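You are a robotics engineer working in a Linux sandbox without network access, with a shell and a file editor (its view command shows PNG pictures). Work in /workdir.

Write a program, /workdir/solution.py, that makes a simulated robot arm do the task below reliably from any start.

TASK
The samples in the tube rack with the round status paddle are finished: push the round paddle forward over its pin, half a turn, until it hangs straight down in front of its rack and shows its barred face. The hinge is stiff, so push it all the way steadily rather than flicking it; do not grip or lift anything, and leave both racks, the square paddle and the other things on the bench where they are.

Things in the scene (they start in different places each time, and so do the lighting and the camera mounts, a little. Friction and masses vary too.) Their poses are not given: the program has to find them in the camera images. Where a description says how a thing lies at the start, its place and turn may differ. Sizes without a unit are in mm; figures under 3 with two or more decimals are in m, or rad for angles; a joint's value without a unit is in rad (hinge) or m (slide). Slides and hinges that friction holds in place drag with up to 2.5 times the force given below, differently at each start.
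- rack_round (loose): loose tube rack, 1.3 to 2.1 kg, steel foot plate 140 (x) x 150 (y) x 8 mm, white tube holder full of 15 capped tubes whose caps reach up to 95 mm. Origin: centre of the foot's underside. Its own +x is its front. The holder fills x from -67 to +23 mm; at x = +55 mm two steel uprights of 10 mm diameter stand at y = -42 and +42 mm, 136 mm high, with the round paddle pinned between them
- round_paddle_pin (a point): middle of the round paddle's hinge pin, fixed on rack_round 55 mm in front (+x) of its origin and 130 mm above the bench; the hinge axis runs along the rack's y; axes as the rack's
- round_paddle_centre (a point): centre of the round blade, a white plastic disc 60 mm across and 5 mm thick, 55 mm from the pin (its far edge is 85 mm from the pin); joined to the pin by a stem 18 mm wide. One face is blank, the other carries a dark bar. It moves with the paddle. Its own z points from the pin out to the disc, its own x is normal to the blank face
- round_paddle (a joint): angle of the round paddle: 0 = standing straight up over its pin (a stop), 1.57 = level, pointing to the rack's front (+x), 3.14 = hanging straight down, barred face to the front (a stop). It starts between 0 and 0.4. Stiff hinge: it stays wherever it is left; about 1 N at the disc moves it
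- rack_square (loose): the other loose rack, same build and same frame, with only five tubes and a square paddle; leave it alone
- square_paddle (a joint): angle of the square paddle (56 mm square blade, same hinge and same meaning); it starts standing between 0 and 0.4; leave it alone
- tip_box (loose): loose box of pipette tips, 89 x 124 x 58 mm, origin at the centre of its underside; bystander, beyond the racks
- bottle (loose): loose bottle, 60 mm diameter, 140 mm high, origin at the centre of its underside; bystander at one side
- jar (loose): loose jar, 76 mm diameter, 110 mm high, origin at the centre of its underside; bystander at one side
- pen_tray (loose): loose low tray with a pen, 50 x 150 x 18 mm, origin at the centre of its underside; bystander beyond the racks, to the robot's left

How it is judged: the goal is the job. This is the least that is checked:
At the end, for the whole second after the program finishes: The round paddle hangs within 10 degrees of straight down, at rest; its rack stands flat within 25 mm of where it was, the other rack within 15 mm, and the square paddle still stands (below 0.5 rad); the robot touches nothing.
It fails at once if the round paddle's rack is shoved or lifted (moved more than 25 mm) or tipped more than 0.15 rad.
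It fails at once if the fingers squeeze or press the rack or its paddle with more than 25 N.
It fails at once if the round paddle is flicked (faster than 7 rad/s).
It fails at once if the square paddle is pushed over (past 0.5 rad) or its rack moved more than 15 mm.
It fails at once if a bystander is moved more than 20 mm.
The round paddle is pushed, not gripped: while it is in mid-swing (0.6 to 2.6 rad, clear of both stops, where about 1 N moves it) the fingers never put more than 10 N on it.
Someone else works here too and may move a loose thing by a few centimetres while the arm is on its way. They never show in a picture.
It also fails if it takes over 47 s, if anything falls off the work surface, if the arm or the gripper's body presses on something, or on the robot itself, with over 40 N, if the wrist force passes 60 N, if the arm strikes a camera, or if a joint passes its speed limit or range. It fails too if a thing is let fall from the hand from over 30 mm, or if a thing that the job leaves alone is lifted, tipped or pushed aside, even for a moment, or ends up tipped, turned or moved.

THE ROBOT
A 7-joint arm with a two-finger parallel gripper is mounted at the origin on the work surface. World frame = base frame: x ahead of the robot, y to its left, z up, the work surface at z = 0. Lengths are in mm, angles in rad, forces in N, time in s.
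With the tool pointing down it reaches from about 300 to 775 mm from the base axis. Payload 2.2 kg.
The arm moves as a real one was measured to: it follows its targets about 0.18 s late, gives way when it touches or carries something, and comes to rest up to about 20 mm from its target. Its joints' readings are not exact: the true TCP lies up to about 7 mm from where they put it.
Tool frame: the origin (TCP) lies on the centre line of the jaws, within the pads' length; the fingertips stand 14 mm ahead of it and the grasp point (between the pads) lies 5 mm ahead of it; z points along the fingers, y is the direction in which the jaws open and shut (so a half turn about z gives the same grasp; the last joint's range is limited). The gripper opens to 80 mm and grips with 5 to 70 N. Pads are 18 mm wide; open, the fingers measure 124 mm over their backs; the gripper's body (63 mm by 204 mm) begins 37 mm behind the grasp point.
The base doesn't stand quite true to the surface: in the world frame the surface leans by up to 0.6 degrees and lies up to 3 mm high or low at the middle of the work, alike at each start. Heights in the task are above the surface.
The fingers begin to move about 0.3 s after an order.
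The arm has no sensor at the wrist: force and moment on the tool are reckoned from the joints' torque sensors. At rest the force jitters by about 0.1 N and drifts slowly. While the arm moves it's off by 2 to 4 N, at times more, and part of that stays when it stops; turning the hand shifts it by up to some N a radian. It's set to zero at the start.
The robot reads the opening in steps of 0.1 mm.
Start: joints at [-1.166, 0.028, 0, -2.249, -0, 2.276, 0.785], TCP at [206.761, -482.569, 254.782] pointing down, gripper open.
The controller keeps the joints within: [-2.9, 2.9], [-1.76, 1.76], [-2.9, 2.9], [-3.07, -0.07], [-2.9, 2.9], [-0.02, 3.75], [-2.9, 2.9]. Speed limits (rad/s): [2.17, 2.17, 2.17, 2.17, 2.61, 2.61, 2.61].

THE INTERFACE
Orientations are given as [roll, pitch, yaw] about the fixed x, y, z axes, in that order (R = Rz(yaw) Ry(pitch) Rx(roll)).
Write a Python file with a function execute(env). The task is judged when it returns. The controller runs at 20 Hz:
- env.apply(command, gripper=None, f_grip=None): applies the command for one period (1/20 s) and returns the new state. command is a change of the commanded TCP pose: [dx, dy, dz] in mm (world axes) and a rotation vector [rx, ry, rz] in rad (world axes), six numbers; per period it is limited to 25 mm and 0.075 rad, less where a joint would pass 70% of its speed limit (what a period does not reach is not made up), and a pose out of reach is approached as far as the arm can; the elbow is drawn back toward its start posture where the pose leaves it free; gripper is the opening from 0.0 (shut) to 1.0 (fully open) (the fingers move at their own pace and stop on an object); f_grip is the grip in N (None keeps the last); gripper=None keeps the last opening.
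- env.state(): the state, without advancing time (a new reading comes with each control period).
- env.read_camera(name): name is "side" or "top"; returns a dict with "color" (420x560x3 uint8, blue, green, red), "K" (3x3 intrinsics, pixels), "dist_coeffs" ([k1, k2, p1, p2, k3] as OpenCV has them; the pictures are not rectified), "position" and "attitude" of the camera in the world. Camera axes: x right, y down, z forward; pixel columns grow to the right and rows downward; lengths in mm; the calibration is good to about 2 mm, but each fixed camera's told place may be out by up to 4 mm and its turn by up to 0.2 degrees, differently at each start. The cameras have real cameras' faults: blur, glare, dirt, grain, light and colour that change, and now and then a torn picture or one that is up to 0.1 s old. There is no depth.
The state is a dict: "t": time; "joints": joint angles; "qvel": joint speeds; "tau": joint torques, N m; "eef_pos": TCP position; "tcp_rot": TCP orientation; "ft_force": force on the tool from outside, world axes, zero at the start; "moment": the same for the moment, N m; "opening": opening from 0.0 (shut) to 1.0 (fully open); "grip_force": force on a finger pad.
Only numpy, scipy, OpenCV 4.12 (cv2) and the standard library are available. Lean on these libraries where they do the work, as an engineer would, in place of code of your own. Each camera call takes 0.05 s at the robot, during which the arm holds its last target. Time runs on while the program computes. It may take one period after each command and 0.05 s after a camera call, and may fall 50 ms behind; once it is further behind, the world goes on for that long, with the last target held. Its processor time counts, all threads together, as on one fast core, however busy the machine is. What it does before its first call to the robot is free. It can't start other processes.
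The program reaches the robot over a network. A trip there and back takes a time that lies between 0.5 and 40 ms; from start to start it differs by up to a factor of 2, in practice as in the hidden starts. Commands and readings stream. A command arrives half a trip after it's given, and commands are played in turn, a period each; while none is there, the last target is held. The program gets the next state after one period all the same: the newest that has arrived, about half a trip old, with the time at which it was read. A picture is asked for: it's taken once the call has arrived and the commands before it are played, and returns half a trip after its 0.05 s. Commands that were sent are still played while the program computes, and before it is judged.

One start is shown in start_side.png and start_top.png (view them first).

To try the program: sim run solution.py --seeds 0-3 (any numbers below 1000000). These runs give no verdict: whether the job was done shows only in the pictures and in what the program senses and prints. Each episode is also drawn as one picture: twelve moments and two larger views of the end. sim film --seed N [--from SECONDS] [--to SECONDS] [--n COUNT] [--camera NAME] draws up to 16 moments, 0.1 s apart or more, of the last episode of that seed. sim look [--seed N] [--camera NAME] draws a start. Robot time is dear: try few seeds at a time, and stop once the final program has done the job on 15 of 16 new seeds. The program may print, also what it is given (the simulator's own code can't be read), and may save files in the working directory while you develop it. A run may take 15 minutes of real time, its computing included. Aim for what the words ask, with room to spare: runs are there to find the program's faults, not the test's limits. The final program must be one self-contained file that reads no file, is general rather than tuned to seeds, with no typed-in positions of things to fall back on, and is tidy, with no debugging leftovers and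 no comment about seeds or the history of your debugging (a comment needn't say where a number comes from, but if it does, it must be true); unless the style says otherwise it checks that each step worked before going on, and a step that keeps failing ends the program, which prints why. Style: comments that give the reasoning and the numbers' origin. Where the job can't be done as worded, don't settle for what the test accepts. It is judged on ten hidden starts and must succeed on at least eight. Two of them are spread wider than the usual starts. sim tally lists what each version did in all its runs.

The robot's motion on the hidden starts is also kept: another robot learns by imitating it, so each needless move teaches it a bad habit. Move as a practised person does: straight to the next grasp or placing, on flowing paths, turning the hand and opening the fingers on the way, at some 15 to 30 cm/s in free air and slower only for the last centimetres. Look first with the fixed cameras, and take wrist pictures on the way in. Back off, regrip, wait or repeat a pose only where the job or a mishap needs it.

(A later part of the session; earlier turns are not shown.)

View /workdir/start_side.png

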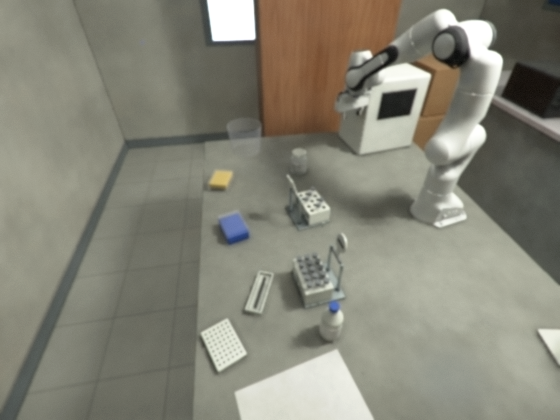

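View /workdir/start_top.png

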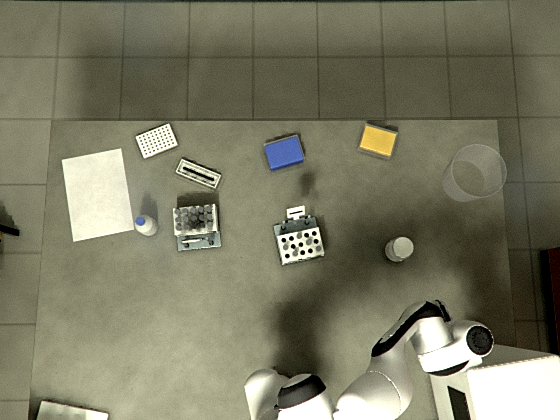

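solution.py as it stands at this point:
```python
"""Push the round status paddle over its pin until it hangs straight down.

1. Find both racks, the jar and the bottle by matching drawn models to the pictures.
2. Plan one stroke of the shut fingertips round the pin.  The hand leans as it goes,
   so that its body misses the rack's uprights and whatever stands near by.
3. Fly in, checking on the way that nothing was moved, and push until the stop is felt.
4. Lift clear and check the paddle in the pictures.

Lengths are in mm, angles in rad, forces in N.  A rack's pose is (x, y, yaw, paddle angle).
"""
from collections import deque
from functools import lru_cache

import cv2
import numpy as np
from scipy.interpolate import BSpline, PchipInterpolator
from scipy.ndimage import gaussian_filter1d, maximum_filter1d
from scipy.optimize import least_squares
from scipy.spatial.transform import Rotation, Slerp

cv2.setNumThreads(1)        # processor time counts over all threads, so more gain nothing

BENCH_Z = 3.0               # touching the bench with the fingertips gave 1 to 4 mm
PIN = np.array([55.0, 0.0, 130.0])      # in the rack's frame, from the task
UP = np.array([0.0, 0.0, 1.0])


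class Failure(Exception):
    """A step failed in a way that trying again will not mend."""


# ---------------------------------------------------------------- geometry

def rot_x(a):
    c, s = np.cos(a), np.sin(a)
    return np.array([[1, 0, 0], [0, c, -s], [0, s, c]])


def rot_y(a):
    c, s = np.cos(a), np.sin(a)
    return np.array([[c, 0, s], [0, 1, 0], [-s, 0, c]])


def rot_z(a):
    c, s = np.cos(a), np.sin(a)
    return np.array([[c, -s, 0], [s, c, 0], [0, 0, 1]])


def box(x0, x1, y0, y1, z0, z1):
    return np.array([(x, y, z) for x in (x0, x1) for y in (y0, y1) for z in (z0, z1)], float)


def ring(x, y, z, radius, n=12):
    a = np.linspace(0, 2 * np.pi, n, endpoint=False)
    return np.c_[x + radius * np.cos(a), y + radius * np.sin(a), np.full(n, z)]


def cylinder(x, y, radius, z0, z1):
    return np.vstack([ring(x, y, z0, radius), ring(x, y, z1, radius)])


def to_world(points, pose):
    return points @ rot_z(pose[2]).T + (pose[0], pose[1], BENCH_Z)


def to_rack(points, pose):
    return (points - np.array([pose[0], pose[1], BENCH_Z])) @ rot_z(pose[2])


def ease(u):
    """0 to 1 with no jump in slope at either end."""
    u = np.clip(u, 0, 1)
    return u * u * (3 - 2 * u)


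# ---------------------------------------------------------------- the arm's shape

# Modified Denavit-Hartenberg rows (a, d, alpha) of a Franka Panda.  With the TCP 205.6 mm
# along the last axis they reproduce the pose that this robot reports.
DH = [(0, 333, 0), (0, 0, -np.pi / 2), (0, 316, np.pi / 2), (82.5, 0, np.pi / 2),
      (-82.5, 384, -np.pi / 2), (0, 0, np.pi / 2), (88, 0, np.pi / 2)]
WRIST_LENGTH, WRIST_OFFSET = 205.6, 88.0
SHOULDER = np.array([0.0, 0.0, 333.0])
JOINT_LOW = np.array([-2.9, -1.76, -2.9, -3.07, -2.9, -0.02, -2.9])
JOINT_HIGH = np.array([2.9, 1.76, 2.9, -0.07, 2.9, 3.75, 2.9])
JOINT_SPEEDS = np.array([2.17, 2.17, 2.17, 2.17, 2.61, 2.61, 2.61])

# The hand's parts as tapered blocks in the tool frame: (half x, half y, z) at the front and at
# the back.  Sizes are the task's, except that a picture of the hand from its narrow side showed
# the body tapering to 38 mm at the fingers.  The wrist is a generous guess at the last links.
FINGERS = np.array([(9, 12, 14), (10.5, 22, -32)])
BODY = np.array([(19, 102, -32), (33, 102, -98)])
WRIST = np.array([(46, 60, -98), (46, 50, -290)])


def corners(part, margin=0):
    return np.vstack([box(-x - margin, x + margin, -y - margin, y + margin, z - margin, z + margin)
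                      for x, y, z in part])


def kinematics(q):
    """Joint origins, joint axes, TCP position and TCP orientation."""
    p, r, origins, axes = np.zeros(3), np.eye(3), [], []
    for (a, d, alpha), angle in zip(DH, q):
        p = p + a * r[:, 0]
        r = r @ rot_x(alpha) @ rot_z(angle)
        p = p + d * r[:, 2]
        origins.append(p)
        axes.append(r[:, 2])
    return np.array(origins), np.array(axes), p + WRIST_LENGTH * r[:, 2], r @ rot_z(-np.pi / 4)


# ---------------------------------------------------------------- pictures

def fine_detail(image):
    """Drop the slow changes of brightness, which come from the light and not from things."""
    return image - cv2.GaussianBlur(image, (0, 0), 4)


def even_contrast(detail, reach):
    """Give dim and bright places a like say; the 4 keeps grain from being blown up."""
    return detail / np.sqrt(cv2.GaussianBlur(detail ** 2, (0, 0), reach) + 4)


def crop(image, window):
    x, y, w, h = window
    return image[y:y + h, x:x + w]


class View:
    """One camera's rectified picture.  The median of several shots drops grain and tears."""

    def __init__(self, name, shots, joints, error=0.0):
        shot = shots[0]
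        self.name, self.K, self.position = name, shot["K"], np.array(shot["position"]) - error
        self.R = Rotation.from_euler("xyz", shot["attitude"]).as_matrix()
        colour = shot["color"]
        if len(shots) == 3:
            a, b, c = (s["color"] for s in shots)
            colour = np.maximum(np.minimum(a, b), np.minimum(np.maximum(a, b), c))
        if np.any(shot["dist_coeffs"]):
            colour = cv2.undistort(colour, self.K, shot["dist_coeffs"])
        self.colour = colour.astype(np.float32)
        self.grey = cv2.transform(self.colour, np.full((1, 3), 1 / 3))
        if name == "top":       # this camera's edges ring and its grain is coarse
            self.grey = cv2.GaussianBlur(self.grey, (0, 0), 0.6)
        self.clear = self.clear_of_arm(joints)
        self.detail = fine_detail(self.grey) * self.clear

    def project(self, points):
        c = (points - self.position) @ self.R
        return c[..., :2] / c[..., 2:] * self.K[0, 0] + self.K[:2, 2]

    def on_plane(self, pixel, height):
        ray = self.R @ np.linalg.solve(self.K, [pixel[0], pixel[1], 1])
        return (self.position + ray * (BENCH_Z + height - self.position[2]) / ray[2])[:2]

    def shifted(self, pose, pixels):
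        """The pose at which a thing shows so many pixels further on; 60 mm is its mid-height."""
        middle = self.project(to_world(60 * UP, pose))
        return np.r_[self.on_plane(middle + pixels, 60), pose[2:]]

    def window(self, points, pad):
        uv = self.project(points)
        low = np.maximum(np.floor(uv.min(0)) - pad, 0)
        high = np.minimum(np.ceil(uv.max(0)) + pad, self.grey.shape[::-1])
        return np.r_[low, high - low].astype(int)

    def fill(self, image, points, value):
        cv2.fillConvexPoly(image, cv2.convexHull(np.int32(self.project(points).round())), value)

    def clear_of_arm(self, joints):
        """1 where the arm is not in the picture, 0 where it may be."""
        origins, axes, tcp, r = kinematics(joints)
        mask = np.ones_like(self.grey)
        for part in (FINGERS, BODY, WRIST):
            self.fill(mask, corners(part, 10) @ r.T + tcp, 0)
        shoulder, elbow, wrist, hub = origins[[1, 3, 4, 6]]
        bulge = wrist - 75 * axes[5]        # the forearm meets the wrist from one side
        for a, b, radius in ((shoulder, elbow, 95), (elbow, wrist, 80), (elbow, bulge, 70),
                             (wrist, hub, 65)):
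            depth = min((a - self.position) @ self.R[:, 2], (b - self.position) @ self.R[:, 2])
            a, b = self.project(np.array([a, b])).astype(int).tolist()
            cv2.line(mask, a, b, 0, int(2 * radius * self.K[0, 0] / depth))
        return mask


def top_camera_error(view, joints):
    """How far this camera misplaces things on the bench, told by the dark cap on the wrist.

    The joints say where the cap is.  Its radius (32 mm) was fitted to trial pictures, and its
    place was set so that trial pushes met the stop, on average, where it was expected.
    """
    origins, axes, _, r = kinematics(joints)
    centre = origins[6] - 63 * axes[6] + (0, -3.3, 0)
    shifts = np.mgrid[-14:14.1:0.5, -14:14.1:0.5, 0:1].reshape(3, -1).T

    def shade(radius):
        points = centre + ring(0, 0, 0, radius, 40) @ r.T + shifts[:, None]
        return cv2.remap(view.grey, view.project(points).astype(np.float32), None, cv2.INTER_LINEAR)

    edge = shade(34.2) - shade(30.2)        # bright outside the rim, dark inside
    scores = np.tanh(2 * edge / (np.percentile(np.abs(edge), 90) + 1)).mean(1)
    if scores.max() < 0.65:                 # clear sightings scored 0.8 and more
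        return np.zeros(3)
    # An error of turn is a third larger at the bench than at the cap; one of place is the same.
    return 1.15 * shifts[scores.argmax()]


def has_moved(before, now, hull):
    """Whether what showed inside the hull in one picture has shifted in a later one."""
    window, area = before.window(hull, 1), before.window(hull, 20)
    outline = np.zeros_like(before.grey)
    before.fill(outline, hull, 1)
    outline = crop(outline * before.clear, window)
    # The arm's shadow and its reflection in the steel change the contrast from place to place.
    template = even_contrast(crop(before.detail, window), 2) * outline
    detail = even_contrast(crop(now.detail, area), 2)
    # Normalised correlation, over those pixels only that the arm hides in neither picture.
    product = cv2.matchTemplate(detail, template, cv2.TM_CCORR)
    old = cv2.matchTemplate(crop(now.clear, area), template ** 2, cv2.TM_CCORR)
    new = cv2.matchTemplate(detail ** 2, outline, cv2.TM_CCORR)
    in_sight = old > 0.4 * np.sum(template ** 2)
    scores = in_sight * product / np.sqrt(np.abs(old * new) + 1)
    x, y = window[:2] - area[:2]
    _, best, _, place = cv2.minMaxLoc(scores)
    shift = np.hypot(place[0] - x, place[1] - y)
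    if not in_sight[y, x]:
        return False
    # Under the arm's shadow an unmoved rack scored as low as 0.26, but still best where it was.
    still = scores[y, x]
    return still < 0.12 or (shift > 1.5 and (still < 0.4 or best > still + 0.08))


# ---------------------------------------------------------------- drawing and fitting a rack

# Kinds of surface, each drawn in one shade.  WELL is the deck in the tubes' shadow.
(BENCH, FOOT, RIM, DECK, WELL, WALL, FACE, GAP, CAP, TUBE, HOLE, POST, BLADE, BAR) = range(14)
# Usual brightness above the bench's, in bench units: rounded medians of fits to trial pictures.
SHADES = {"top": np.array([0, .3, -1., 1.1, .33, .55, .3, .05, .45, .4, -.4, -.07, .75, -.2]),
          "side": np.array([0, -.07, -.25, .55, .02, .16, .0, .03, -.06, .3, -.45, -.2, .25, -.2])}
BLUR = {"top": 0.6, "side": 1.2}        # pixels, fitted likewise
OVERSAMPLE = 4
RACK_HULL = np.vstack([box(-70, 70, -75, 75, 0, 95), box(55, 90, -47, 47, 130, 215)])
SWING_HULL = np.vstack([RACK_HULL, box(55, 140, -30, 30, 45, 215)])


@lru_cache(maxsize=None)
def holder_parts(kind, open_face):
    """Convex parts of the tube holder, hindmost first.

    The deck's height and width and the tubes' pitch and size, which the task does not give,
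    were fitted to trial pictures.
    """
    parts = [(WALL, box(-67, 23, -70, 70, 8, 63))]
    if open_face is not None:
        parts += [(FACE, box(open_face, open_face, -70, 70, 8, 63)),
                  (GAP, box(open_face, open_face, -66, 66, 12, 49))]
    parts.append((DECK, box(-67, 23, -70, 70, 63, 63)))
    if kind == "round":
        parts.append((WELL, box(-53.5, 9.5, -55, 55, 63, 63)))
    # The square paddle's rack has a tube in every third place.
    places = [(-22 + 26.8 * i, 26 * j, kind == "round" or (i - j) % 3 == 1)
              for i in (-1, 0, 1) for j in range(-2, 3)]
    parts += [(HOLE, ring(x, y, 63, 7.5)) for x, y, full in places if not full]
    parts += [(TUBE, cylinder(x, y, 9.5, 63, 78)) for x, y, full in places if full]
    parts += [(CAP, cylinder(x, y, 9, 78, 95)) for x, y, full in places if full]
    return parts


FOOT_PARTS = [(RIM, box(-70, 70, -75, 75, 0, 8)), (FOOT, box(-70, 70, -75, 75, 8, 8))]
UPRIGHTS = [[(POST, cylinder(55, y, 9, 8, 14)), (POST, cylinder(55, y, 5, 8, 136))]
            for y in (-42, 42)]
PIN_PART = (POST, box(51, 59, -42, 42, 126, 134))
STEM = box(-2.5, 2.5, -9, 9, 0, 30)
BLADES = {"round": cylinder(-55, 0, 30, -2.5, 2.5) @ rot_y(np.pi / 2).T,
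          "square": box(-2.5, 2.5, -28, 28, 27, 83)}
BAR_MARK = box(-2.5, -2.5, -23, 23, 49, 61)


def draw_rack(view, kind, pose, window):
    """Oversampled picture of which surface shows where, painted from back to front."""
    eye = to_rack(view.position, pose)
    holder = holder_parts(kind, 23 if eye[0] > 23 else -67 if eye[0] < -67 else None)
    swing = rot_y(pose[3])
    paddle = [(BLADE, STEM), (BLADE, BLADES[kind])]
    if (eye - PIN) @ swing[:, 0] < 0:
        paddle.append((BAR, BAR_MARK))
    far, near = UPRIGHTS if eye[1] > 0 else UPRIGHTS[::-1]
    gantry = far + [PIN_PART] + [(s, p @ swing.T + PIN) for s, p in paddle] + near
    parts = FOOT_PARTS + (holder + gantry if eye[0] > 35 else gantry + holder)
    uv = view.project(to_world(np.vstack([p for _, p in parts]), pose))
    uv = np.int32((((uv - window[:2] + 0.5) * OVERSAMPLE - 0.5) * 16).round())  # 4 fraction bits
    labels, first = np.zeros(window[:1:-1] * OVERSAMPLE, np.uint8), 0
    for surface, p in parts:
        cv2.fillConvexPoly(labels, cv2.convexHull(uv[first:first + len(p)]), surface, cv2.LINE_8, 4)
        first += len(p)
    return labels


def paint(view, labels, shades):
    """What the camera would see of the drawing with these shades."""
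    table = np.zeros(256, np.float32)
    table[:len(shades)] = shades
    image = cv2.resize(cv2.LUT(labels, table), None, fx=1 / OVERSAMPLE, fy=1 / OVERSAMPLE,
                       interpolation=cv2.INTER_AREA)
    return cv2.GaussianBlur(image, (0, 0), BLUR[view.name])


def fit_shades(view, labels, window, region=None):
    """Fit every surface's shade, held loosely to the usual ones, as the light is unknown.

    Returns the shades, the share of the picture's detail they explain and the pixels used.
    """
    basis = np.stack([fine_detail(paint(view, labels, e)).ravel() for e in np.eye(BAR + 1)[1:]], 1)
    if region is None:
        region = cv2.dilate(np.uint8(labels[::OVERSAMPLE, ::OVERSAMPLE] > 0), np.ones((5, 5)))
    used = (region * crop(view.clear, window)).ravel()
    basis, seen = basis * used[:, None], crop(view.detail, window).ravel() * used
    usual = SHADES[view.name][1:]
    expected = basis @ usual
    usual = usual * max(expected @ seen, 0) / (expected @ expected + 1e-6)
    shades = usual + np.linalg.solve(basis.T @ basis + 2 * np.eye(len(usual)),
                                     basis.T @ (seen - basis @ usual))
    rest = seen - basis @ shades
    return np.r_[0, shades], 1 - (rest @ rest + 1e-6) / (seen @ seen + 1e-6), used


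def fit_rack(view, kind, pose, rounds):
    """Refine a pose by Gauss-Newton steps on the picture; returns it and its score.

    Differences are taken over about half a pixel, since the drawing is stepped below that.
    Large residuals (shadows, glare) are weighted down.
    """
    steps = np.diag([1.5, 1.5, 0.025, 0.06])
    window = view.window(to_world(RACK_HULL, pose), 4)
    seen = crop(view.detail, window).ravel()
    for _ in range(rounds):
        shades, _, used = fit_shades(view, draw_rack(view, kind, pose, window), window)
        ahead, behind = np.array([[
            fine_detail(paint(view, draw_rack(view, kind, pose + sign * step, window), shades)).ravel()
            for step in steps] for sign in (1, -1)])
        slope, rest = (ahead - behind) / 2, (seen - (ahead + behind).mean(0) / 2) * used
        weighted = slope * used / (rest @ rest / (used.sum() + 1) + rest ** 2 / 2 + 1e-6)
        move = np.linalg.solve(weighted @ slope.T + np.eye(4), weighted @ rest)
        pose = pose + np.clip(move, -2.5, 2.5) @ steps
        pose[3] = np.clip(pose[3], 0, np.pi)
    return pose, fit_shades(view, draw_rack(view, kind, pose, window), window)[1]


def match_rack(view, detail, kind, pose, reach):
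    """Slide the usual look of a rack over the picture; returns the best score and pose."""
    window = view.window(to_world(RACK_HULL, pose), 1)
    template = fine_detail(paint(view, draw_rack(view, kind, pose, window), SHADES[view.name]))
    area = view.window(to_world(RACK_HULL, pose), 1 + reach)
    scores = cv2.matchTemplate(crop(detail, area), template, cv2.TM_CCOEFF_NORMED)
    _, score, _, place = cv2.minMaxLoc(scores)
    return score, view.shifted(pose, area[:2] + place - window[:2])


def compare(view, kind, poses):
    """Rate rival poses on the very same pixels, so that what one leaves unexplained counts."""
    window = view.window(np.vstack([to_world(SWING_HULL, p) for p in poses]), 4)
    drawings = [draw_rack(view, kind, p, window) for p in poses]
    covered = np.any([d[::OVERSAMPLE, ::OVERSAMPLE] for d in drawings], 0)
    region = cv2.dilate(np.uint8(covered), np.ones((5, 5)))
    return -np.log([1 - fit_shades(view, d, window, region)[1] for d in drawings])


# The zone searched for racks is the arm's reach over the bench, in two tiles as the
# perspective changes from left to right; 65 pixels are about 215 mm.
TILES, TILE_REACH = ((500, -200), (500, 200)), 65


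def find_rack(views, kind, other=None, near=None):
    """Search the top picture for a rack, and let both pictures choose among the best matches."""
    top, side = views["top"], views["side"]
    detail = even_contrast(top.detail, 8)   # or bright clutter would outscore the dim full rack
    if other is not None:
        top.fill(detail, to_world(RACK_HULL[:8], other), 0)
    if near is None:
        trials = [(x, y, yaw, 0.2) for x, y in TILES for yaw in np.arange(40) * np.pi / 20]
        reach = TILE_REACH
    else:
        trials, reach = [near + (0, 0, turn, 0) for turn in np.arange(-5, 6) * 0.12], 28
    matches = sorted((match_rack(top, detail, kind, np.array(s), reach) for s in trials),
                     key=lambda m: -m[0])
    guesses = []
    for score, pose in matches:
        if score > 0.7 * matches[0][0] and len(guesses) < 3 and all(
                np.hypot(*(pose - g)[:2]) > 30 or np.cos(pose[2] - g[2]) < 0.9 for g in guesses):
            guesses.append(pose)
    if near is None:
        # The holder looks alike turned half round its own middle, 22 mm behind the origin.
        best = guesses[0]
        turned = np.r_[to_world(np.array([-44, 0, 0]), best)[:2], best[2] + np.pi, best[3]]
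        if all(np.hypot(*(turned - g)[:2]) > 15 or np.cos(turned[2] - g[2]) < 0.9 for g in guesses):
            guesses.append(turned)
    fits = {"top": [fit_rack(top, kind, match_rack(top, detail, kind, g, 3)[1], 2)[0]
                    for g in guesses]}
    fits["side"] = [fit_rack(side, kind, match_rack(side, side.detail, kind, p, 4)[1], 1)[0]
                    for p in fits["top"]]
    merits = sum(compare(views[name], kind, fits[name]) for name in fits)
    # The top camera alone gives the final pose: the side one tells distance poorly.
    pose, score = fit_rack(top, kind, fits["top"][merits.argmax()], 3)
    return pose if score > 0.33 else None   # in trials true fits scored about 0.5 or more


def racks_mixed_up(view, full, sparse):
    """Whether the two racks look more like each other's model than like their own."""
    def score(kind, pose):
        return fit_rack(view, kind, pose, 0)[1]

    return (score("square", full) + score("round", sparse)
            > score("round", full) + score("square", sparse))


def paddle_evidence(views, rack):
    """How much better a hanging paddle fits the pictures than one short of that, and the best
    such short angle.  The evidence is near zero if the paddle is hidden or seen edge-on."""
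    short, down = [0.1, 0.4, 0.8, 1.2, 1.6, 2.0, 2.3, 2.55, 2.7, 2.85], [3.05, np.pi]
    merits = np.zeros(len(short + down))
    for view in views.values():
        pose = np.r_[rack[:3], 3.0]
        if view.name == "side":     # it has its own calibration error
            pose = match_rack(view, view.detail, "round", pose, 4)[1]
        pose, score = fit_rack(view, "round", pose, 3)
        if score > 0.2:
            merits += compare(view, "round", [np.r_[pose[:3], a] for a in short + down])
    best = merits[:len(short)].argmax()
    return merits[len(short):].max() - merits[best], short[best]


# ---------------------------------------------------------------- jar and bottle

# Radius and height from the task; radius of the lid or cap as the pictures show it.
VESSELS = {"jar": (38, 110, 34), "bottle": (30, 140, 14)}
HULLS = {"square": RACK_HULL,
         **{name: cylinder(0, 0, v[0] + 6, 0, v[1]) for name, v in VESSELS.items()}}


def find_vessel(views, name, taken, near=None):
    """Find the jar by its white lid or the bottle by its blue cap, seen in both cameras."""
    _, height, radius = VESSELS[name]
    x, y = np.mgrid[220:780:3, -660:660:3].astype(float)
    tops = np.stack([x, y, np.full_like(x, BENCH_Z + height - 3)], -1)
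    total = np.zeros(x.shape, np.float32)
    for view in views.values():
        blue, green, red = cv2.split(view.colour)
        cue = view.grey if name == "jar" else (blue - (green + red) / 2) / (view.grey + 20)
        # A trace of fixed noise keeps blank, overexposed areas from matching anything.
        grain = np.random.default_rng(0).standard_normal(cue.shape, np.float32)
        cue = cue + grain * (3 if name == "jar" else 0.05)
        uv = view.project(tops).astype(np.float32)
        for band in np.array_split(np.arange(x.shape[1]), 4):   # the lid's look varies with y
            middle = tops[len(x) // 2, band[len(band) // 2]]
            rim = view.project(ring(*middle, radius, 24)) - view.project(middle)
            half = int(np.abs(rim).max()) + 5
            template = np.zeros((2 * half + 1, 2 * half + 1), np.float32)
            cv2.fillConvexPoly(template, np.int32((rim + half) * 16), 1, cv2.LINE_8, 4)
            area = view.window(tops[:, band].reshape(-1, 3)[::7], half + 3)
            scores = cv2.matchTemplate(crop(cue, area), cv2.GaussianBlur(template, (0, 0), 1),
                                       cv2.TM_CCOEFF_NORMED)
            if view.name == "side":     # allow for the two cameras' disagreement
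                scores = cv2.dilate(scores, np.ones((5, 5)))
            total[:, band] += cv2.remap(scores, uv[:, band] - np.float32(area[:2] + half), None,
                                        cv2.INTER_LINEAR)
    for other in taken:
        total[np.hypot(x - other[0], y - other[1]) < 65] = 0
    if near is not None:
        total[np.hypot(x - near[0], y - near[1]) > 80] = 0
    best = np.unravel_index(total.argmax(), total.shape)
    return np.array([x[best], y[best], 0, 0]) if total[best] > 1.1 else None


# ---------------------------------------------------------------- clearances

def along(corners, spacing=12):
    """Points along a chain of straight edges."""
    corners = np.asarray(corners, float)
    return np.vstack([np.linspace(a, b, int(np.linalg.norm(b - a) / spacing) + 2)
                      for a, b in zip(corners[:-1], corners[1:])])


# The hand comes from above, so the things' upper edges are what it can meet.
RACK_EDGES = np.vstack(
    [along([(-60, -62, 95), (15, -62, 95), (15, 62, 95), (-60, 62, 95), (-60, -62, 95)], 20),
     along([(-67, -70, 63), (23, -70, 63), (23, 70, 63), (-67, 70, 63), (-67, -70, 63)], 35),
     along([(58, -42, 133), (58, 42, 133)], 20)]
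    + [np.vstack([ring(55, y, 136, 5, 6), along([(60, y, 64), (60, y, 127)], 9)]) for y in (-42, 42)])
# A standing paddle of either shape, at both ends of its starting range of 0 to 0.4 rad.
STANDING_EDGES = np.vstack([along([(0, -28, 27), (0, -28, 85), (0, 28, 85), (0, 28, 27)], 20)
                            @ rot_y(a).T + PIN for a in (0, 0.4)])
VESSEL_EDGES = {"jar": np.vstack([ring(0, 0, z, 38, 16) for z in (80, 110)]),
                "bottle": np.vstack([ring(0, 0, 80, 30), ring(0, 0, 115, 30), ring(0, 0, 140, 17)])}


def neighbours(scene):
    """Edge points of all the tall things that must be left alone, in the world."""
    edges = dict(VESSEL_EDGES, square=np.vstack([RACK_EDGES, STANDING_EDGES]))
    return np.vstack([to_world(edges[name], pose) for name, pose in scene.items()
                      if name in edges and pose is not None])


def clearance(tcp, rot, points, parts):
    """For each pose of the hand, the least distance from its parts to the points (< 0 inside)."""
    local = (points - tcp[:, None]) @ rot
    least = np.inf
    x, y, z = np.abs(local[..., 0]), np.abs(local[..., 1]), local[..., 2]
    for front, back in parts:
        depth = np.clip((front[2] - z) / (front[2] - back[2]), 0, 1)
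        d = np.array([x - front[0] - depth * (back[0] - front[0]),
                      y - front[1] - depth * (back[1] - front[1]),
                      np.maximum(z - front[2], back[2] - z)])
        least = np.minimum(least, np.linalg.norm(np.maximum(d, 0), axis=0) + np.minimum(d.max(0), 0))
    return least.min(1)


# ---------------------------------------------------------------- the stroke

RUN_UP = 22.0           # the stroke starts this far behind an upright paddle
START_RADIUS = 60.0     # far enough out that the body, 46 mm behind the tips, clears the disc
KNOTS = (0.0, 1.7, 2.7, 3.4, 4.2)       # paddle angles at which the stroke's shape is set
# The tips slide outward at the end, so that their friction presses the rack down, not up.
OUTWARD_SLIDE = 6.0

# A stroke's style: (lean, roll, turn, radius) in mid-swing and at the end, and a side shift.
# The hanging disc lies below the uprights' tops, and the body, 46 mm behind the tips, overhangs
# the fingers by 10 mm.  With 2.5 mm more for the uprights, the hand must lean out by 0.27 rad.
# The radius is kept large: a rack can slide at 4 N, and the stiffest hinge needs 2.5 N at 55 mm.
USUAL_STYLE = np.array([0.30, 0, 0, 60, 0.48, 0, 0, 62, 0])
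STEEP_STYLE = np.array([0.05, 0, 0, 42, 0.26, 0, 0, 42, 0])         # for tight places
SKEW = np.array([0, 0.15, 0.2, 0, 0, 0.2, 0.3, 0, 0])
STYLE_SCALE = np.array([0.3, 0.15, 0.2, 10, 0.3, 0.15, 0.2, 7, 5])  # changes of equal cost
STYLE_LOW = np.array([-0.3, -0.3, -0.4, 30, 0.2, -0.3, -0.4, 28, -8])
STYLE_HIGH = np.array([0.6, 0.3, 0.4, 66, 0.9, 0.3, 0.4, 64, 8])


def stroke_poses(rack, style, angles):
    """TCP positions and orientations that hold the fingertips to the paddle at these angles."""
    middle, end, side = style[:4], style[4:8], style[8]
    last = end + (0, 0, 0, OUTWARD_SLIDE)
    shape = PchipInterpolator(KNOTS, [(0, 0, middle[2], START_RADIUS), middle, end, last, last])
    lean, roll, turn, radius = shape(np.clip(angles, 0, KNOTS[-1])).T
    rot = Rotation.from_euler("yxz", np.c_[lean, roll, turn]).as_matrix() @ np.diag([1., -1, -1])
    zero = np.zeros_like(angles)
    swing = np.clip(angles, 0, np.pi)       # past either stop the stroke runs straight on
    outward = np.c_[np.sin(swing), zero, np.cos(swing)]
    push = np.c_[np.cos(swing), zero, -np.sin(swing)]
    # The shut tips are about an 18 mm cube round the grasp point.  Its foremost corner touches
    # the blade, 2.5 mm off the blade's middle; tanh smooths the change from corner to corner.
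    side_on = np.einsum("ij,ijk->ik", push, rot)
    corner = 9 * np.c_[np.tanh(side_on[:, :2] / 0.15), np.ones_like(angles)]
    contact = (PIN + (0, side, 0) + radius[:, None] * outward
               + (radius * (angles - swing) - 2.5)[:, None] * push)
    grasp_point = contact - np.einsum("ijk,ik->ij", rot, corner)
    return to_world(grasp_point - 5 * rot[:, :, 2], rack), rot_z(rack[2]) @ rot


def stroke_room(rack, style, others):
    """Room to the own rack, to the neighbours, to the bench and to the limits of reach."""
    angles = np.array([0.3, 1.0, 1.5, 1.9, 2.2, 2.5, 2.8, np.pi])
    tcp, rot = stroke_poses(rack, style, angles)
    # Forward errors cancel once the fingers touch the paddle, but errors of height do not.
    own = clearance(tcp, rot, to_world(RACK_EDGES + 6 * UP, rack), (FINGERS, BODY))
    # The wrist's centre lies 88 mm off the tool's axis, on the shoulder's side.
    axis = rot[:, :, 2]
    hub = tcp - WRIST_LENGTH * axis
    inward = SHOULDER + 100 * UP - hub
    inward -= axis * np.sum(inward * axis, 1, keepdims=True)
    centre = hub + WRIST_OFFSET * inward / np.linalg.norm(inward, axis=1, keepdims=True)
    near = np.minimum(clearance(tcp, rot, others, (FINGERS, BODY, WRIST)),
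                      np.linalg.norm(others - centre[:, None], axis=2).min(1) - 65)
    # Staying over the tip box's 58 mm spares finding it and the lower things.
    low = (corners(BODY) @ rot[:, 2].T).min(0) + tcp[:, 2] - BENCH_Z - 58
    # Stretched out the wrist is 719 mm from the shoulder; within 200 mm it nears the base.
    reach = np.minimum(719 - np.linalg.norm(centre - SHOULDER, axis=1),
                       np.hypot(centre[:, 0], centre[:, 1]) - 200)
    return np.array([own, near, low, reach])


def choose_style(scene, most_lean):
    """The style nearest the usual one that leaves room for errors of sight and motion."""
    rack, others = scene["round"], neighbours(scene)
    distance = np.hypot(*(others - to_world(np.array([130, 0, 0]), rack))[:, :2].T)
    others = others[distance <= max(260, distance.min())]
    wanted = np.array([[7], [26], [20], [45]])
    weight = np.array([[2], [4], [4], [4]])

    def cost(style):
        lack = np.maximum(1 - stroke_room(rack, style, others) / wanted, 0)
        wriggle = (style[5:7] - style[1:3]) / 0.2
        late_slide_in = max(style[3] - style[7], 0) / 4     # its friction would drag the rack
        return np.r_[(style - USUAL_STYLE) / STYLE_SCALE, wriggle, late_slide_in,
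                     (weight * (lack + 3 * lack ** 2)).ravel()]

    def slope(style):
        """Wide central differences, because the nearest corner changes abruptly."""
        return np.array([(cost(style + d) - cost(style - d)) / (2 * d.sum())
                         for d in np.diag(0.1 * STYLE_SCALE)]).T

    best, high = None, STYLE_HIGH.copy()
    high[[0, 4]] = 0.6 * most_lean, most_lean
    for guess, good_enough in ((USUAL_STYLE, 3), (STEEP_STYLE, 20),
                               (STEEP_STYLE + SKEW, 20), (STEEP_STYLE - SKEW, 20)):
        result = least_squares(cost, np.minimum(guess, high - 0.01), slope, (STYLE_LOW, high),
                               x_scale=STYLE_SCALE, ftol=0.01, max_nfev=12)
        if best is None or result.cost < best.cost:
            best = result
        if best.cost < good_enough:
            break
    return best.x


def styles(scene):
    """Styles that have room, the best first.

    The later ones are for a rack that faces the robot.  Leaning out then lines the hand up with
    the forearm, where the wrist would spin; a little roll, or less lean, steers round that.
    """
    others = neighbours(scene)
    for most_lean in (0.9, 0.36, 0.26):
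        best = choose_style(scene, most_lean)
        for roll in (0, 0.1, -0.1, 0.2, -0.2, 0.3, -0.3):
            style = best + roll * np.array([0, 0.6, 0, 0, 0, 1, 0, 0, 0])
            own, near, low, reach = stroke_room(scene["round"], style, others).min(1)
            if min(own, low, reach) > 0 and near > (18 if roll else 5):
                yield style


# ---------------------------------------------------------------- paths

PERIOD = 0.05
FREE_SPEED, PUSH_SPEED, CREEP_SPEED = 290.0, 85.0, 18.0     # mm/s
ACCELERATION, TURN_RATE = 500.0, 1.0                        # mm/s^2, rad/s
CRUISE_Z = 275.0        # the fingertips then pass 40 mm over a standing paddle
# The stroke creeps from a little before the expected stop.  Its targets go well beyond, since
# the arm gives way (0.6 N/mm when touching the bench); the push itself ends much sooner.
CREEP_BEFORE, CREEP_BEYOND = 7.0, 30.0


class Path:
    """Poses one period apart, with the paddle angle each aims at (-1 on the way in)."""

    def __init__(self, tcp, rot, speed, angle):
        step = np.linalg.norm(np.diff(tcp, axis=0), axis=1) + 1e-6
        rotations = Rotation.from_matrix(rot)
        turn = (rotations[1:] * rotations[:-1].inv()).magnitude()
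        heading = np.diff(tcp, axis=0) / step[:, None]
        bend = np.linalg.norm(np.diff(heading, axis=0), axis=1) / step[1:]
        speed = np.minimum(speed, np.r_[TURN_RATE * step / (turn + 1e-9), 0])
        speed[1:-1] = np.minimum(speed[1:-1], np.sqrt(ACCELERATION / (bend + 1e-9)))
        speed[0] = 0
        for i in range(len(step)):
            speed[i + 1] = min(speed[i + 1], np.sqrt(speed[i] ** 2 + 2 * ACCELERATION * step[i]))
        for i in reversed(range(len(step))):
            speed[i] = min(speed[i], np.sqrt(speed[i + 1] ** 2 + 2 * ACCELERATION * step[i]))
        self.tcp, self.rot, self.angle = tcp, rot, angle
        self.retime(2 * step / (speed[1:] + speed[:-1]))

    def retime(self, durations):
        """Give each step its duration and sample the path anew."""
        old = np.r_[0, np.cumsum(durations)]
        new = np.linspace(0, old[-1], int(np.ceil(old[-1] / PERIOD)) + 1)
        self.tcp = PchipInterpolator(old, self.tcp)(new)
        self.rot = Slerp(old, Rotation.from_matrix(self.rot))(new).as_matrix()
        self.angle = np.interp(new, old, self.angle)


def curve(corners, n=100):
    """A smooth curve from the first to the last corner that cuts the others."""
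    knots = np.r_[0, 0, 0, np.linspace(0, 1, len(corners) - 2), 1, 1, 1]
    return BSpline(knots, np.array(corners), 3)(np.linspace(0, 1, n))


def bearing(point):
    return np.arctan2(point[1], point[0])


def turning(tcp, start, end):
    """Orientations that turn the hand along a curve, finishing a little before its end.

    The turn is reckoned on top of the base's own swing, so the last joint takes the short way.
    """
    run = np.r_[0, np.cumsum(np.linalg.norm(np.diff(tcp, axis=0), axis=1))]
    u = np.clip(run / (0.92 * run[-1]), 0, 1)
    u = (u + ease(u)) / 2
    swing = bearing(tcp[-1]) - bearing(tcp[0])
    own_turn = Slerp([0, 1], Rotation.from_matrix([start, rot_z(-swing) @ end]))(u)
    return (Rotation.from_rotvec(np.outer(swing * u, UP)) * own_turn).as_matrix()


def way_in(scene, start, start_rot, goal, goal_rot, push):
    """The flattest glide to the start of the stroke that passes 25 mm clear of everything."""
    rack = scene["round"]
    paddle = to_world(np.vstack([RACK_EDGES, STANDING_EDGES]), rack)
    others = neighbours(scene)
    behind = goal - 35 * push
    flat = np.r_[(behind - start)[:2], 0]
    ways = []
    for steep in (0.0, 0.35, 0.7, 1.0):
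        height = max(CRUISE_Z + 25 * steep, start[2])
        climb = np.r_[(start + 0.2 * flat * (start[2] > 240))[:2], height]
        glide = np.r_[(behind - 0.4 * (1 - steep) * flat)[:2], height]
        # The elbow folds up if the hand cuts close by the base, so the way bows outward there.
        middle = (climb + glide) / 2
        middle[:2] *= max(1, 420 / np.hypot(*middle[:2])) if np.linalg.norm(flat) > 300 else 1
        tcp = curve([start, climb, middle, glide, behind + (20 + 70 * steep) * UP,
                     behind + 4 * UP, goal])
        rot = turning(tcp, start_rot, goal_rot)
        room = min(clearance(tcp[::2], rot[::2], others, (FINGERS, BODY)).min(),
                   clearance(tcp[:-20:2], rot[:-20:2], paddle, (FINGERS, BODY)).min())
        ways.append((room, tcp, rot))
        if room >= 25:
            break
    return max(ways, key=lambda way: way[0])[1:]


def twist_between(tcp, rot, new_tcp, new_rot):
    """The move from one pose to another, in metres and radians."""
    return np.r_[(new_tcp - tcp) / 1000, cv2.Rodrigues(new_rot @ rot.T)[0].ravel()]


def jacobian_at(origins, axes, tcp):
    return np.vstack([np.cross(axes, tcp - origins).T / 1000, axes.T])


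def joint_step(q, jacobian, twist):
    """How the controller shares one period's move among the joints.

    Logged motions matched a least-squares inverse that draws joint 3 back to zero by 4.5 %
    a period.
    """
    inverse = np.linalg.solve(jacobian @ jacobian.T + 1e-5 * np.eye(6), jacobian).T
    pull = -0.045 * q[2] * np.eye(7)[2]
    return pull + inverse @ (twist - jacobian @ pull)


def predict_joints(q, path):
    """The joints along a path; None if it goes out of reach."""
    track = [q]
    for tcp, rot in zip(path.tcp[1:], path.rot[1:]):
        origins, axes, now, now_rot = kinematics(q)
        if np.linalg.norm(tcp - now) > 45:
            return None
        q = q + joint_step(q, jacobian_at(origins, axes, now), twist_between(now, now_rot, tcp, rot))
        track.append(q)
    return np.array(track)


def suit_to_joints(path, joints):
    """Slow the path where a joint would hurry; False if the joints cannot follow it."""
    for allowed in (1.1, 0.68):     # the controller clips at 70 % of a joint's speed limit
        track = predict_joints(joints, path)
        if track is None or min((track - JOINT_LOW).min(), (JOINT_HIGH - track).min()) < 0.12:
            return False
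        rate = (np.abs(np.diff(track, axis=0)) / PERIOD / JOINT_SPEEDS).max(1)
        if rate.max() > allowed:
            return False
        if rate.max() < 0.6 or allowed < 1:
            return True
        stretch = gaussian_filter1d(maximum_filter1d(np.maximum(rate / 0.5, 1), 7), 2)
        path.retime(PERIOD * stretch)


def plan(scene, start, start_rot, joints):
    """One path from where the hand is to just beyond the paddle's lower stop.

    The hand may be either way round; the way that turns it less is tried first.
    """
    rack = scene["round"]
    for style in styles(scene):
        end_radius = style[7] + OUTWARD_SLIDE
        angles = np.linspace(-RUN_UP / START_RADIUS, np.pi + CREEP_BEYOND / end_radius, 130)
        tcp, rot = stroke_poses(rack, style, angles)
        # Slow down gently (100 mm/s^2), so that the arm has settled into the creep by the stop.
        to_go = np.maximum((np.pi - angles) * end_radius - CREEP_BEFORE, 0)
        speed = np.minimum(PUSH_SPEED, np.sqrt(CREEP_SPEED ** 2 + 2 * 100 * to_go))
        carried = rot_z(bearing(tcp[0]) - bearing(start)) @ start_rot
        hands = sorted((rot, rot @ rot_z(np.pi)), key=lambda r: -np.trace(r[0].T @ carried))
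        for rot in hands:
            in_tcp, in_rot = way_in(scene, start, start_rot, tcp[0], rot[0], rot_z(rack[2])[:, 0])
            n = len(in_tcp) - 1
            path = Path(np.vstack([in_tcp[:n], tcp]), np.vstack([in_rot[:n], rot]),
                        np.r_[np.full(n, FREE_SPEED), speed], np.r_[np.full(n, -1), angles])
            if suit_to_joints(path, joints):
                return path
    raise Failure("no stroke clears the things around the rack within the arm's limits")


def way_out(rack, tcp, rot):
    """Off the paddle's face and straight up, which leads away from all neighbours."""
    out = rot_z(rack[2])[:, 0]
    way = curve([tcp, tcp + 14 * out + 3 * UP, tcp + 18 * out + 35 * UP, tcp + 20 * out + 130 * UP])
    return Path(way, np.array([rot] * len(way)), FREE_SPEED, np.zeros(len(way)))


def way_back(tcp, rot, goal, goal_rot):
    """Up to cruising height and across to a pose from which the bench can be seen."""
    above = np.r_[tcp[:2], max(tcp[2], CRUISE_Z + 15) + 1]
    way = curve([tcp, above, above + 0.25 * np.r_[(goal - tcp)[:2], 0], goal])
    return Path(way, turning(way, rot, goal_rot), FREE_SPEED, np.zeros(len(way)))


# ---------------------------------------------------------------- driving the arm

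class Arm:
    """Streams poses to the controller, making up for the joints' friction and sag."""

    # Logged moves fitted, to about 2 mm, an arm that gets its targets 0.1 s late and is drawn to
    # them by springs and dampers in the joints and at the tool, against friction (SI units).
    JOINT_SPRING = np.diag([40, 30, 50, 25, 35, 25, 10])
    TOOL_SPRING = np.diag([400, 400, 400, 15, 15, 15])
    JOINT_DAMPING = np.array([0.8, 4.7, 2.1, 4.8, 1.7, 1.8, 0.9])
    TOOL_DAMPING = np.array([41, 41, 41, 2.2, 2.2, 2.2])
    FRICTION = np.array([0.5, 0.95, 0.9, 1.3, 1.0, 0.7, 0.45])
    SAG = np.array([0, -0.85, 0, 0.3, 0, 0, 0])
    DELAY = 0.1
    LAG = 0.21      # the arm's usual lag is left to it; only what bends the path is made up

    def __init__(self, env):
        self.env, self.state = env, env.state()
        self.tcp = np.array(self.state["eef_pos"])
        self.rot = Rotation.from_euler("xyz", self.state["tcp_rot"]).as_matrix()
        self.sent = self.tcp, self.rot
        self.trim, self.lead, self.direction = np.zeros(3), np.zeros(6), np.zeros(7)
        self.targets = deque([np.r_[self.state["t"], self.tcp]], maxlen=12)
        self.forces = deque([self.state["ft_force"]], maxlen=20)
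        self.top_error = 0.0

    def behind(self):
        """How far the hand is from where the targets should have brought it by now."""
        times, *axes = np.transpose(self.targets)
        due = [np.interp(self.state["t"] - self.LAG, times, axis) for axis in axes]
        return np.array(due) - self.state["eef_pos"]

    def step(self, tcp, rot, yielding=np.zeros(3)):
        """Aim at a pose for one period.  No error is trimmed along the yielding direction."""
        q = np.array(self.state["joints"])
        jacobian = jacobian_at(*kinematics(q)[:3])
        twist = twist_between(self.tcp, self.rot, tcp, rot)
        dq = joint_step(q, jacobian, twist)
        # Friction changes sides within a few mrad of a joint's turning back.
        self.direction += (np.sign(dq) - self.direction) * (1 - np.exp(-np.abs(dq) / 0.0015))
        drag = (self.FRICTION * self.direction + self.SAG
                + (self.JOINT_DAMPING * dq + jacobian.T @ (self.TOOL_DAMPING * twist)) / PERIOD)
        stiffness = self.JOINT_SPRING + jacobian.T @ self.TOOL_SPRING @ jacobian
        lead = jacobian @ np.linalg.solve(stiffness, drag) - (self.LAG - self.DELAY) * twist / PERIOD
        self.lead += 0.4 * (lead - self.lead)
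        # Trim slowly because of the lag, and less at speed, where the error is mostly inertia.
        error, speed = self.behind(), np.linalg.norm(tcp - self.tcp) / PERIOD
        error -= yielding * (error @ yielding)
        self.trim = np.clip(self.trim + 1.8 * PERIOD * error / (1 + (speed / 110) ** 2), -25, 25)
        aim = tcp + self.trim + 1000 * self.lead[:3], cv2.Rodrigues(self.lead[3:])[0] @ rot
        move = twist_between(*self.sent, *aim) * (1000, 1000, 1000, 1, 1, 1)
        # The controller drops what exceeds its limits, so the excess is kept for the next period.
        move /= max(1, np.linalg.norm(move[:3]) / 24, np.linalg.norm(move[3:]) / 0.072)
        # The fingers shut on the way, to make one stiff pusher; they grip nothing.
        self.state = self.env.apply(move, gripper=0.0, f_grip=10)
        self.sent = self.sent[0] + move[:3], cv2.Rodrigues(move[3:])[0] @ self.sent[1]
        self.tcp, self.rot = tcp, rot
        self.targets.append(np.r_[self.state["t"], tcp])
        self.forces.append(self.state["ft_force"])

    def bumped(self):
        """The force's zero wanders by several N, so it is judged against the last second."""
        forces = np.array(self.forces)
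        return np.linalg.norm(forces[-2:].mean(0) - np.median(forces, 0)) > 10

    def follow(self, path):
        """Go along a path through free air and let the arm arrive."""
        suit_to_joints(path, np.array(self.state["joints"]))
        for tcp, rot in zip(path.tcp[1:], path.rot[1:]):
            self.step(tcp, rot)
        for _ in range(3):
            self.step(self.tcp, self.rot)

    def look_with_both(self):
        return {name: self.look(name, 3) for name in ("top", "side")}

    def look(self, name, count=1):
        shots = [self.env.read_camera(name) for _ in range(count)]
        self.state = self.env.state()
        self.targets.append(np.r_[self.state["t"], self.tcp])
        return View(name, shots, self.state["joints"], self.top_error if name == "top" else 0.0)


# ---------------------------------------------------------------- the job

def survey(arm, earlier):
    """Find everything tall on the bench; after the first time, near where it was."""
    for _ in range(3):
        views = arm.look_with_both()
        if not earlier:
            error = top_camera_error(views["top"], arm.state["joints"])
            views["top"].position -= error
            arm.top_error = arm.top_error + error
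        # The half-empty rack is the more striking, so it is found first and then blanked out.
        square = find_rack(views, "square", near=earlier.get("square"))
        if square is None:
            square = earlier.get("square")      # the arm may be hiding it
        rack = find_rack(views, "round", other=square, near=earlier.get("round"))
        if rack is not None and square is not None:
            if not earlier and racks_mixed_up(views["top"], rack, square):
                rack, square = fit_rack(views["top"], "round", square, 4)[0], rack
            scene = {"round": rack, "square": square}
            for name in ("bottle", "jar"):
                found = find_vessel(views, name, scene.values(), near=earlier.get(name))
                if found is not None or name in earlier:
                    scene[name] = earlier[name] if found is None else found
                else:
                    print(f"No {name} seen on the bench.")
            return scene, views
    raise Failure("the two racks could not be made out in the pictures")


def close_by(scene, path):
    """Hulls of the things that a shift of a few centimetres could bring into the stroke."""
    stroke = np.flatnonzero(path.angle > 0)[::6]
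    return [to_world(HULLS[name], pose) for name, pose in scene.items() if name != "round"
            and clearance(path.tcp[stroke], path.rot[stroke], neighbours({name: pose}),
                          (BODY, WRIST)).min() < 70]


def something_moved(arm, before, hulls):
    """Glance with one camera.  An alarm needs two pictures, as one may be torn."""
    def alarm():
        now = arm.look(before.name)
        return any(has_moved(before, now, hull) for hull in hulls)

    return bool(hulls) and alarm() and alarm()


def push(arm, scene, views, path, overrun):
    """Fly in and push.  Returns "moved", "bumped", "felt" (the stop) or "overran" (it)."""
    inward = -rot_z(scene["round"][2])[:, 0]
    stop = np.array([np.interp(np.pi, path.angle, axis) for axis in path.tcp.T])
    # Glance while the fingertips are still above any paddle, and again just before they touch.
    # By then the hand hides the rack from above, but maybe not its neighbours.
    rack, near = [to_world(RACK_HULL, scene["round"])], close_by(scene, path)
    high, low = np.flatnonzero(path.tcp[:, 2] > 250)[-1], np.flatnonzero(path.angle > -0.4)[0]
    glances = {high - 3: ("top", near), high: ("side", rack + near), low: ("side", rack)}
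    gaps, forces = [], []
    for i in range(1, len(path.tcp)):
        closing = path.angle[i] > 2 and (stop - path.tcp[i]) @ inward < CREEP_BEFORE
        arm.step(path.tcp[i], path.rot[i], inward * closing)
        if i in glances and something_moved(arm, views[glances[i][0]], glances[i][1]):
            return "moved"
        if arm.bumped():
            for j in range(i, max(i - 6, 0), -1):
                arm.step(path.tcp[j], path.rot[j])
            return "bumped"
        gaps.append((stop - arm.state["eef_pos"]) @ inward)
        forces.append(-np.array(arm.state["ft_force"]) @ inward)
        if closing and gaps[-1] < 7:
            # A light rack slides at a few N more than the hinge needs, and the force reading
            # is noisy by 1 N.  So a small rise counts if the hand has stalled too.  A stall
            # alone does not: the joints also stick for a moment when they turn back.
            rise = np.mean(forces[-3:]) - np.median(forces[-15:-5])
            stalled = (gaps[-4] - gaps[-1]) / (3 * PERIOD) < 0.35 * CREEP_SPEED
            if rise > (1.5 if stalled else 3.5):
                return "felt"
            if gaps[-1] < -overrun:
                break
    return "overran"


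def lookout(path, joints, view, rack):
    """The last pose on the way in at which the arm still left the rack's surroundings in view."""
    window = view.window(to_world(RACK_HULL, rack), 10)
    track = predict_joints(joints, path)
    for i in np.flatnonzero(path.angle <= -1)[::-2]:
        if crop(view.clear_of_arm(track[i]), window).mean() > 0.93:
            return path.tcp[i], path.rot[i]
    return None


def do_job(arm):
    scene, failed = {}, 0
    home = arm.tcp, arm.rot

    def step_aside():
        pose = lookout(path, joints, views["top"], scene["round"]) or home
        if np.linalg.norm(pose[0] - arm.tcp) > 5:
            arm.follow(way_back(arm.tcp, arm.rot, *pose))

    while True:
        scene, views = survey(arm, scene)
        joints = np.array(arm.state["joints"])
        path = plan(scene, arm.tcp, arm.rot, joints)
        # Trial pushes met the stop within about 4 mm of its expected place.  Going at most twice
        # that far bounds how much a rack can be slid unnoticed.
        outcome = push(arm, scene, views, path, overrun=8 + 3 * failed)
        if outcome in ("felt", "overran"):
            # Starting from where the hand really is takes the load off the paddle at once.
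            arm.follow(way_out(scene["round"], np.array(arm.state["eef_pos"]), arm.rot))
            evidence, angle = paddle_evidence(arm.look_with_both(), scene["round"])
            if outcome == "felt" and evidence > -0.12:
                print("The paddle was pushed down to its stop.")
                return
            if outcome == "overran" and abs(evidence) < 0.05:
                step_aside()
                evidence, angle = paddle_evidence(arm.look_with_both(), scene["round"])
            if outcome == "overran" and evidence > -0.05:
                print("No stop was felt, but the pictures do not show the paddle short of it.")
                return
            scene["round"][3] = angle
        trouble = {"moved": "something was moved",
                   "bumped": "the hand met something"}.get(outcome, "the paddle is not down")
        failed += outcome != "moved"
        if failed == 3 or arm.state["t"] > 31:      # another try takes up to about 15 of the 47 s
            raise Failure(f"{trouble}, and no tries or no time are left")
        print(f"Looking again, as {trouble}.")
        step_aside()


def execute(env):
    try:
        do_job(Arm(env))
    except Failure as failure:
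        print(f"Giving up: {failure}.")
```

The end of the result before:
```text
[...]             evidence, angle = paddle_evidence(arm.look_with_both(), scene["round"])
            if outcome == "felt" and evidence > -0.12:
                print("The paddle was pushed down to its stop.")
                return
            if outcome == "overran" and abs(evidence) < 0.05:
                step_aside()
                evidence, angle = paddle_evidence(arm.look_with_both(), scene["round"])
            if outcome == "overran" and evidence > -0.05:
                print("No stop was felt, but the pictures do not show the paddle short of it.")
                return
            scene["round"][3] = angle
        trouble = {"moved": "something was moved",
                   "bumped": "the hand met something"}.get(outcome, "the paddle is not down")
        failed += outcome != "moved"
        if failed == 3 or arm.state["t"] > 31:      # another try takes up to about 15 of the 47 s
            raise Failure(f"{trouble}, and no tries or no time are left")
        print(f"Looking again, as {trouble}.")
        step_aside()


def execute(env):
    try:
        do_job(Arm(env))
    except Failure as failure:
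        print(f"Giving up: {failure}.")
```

```bash
cd /workdir; python3 - <<'E'
s=open('solution.py').read()
def R(a,b):
    global s
    assert a in s,a
    s=s.replace(a,b)
R('''# the back.  Sizes are the task's, except that a picture of the hand from its narrow side showed
# the body tapering to 38 mm at the fingers.  The wrist is a generous guess at the last links.''','''# the back.  Sizes follow the task and a picture of the hand from its narrow side, which showed
# the body tapering to 38 mm at the fingers.  The tips' thickness and the wrist are estimates.''')
R("The median of several shots","The median of three shots")
R("# Usual brightness above the bench's, in bench units: rounded medians of fits to trial pictures.","# Usual brightness above the bench's, in bench units, after fits to trial pictures.")
R('''        ahead, behind = np.array([[
            fine_detail(paint(view, draw_rack(view, kind, pose + sign * step, window), shades)).ravel()
            for step in steps] for sign in (1, -1)])
''','''        drawings = [draw_rack(view, kind, pose + step, window) for step in (*steps, *-steps)]
        pictures = np.array([fine_detail(paint(view, d, shades)).ravel() for d in drawings])
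        ahead, behind = pictures[:4], pictures[4:]
''')
R('''# The zone searched for racks is the arm's reach over the bench, in two tiles as the
# perspective changes from left to right; 65 pixels are about 215 mm.''','''# Racks are sought over the bench ahead of the robot, in two tiles as the perspective changes
# from left to right.  A tile reaches 65 pixels, about 215 mm, from its middle.''')
R('''def along(corners, spacing=12):
    """Points along a chain of straight edges."""
    corners = np.asarray(corners, float)''','''def along(chain, spacing):
    """Points along a chain of straight edges."""
    chain = np.asarray(chain, float)''')
R("zip(corners[:-1], corners[1:])","zip(chain[:-1], chain[1:])")
R('''def curve(corners, n=100):
    """A smooth curve from the first to the last corner that cuts the others."""
    knots = np.r_[0, 0, 0, np.linspace(0, 1, len(corners) - 2), 1, 1, 1]
    return BSpline(knots, np.array(corners), 3)(np.linspace(0, 1, n))''','''def curve(points):
    """A smooth curve from the first point to the last that cuts the corners between."""
    knots = np.r_[0, 0, 0, np.linspace(0, 1, len(points) - 2), 1, 1, 1]
    return BSpline(knots, np.array(points), 3)(np.linspace(0, 1, 100))''')
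R('''    + [np.vstack([ring(55, y, 136, 5, 6), along([(60, y, 64), (60, y, 127)], 9)]) for y in (-42, 42)])''','''    + [ring(55, y, 136, 5, 6) for y in (-42, 42)]
    + [along([(60, y, 64), (60, y, 127)], 9) for y in (-42, 42)])''')
R('''    return np.vstack([to_world(edges[name], pose) for name, pose in scene.items()
                      if name in edges and pose is not None])''','''    return np.vstack([to_world(edges[name], pose) for name, pose in scene.items() if name in edges])''')
R('''        least = np.minimum(least, np.linalg.norm(np.maximum(d, 0), axis=0) + np.minimum(d.max(0), 0))''','''        outside, inside = np.linalg.norm(np.maximum(d, 0), axis=0), np.minimum(d.max(0), 0)
        least = np.minimum(least, outside + inside)''')
R('''        q = q + joint_step(q, jacobian_at(origins, axes, now), twist_between(now, now_rot, tcp, rot))''','''        twist = twist_between(now, now_rot, tcp, rot)
        q = q + joint_step(q, jacobian_at(origins, axes, now), twist)''')
R('''        lead = jacobian @ np.linalg.solve(stiffness, drag) - (self.LAG - self.DELAY) * twist / PERIOD
        self.lead += 0.4 * (lead - self.lead)''','''        trail = jacobian @ np.linalg.solve(stiffness, drag)
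        self.lead += 0.4 * (trail - (self.LAG - self.DELAY) * twist / PERIOD - self.lead)''')
R('''    # Logged moves fitted, to about 2 mm, an arm that gets its targets 0.1 s late and is drawn to
    # them by springs and dampers in the joints and at the tool, against friction (SI units).''','''    # The arm is taken to get its targets 0.1 s late and to be drawn to them by springs and
    # dampers in the joints and at the tool (SI units).  The springs are assumed; with the rest
    # fitted, this matched logged moves to about 2 mm.''')
R('''    wanted = np.array([[7], [26], [20], [45]])
''','''    # Room wanted, in stroke_room's order.  For neighbours it covers the joints' 7 mm, the
    # camera's error and the path's; brushing the own uprights would do the least harm.
    wanted = np.array([[7], [26], [20], [45]])
''')
R('''    return np.array([x[best], y[best], 0, 0]) if total[best] > 1.1 else None''','''    # In trials the two cameras' scores summed to 1.3 or more on the thing, 1.1 at most elsewhere.
    return np.array([x[best], y[best], 0, 0]) if total[best] > 1.15 else None''')
R('''def do_job(arm):
''','''def do_job(arm):
    """Look, push and check; after a mishap, move out of the cameras' way and start over.

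    In trials a paddle left 25 degrees short gave an evidence of -0.04 to -0.2, while none
    that was down gave less than -0.02.
    """
''')
open('solution.py','w').write(s)
E
awk 'length>100{print FNR": "length}' solution.py
cat > mc.py <<'E'
from solution import *;import time
from multiprocessing import Pool
np.set_printoptions(suppress=True,linewidth=220,precision=2)
q0=np.array([-1.166,.028,0,-2.249,0,2.276,.785]);_,_,p0,r0=kinematics(q0)
def one(k):
    g=np.random.default_rng(k)
    while True:
        a=g.uniform(0,6.28);f=np.array([g.uniform(410,630),g.uniform(-320,320)]);ro=np.r_[f-110*np.array([np.cos(a),np.sin(a)]),a,.2]
        sq=np.array([g.uniform(380,620),g.uniform(-320,320),g.uniform(0,6.28),.2]);s=g.choice([-1,1])
        sc=dict(round=ro,square=sq,bottle=np.array([g.uniform(420,700),s*g.uniform(380,490),0,0]),jar=np.array([g.uniform(420,700),-s*g.uniform(380,490),0,0]))
        o=to_rack(neighbours(sc),ro)
        if np.hypot(*(ro-sq)[:2])>210 and np.hypot(o[:,0],o[:,1]).min()>115 and np.hypot(*f)<660 and not ((o[:,0]>0)&(o[:,0]<165)&(abs(o[:,1])<55)).any(): break
    t=time.process_time()
    try: p=plan(sc,p0,r0,q0)
    except Failure: return k,ro,None,time.process_time()-t
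    t=time.process_time()-t;i=np.argmax(p.angle>3.14);w=way_out(ro,p.tcp[i],p.rot[i]);N=neighbours(sc)
    z=to_rack(p.tcp[i],ro)[2]
    return k,ro,np.array([clearance(p.tcp,p.rot,N,(FINGERS,BODY,WRIST)).min(),clearance(w.tcp,w.rot,N,(FINGERS,BODY,WRIST)).min(),z,len(p.tcp)/20,suit_to_joints(w,predict_joints(q0,p)[i])]),t
with Pool(4) as P: R=P.map(one,range(300))
for r in R:
    if r[2] is None or r[2][:2].min()<15 or not r[2][4] or r[3]>1.5: print(*r)
A=np.array([r[2] for r in R if r[2] is not None]);print(np.percentile(A,[0,5,50,95,100],axis=0))
E
OMP_NUM_THREADS=1 OPENBLAS_NUM_THREADS=1 python3 mc.py
```

```text
9 [310.32 167.83   0.41   0.2 ] None 1.660177601
53 [318.42  66.98   0.51   0.2 ] None 1.715070323
91 [632.86  96.71   1.78   0.2 ] [15.4  13.86 88.41  8.15  1.  ] 0.49670794299999965
129 [313.07 109.93   6.05   0.2 ] None 1.7098894539999998
130 [ 532.42 -156.18    2.85    0.2 ] [120.83 120.83  71.78  10.05   0.  ] 0.10779599199999979
138 [313.63  47.09   6.05   0.2 ] None 1.567971725
142 [324.72  79.26   0.14   0.2 ] None 1.6289684389999994
144 [ 530.32 -205.22    2.75    0.2 ] [123.07 123.11  71.92   7.7    0.  ] 0.06762108599999994
156 [510.6   16.61   2.16   0.2 ] [17.3  14.62 75.05  9.5   1.  ] 0.7264272319999998
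237 [ 537.36 -202.78    3.      0.2 ] [178.85 197.49  71.89   7.55   0.  ] 0.12198317599999875
245 [ 604.97 -307.36    2.56    0.2 ] [12.29 25.58 71.08  7.4   1.  ] 0.06887907599999998
275 [ 487.79 -250.1     5.81    0.2 ] [12.08 21.86 80.32  6.85  1.  ] 0.23298306600000096
290 [ 539.74 -168.58    2.47    0.2 ] [40.81 48.38 84.19  7.35  0.  ] 0.1981709450000011
[[ 12.08  13.86  70.63   6.85   0.  ]
 [ 21.39  24.57  71.78   7.2    1.  ]
 [ 67.96  91.8   71.92   8.05   1.  ]
 [175.02 207.54  82.07   9.15   1.  ]
 [225.42 248.54 108.82  10.05   1.  ]]
```

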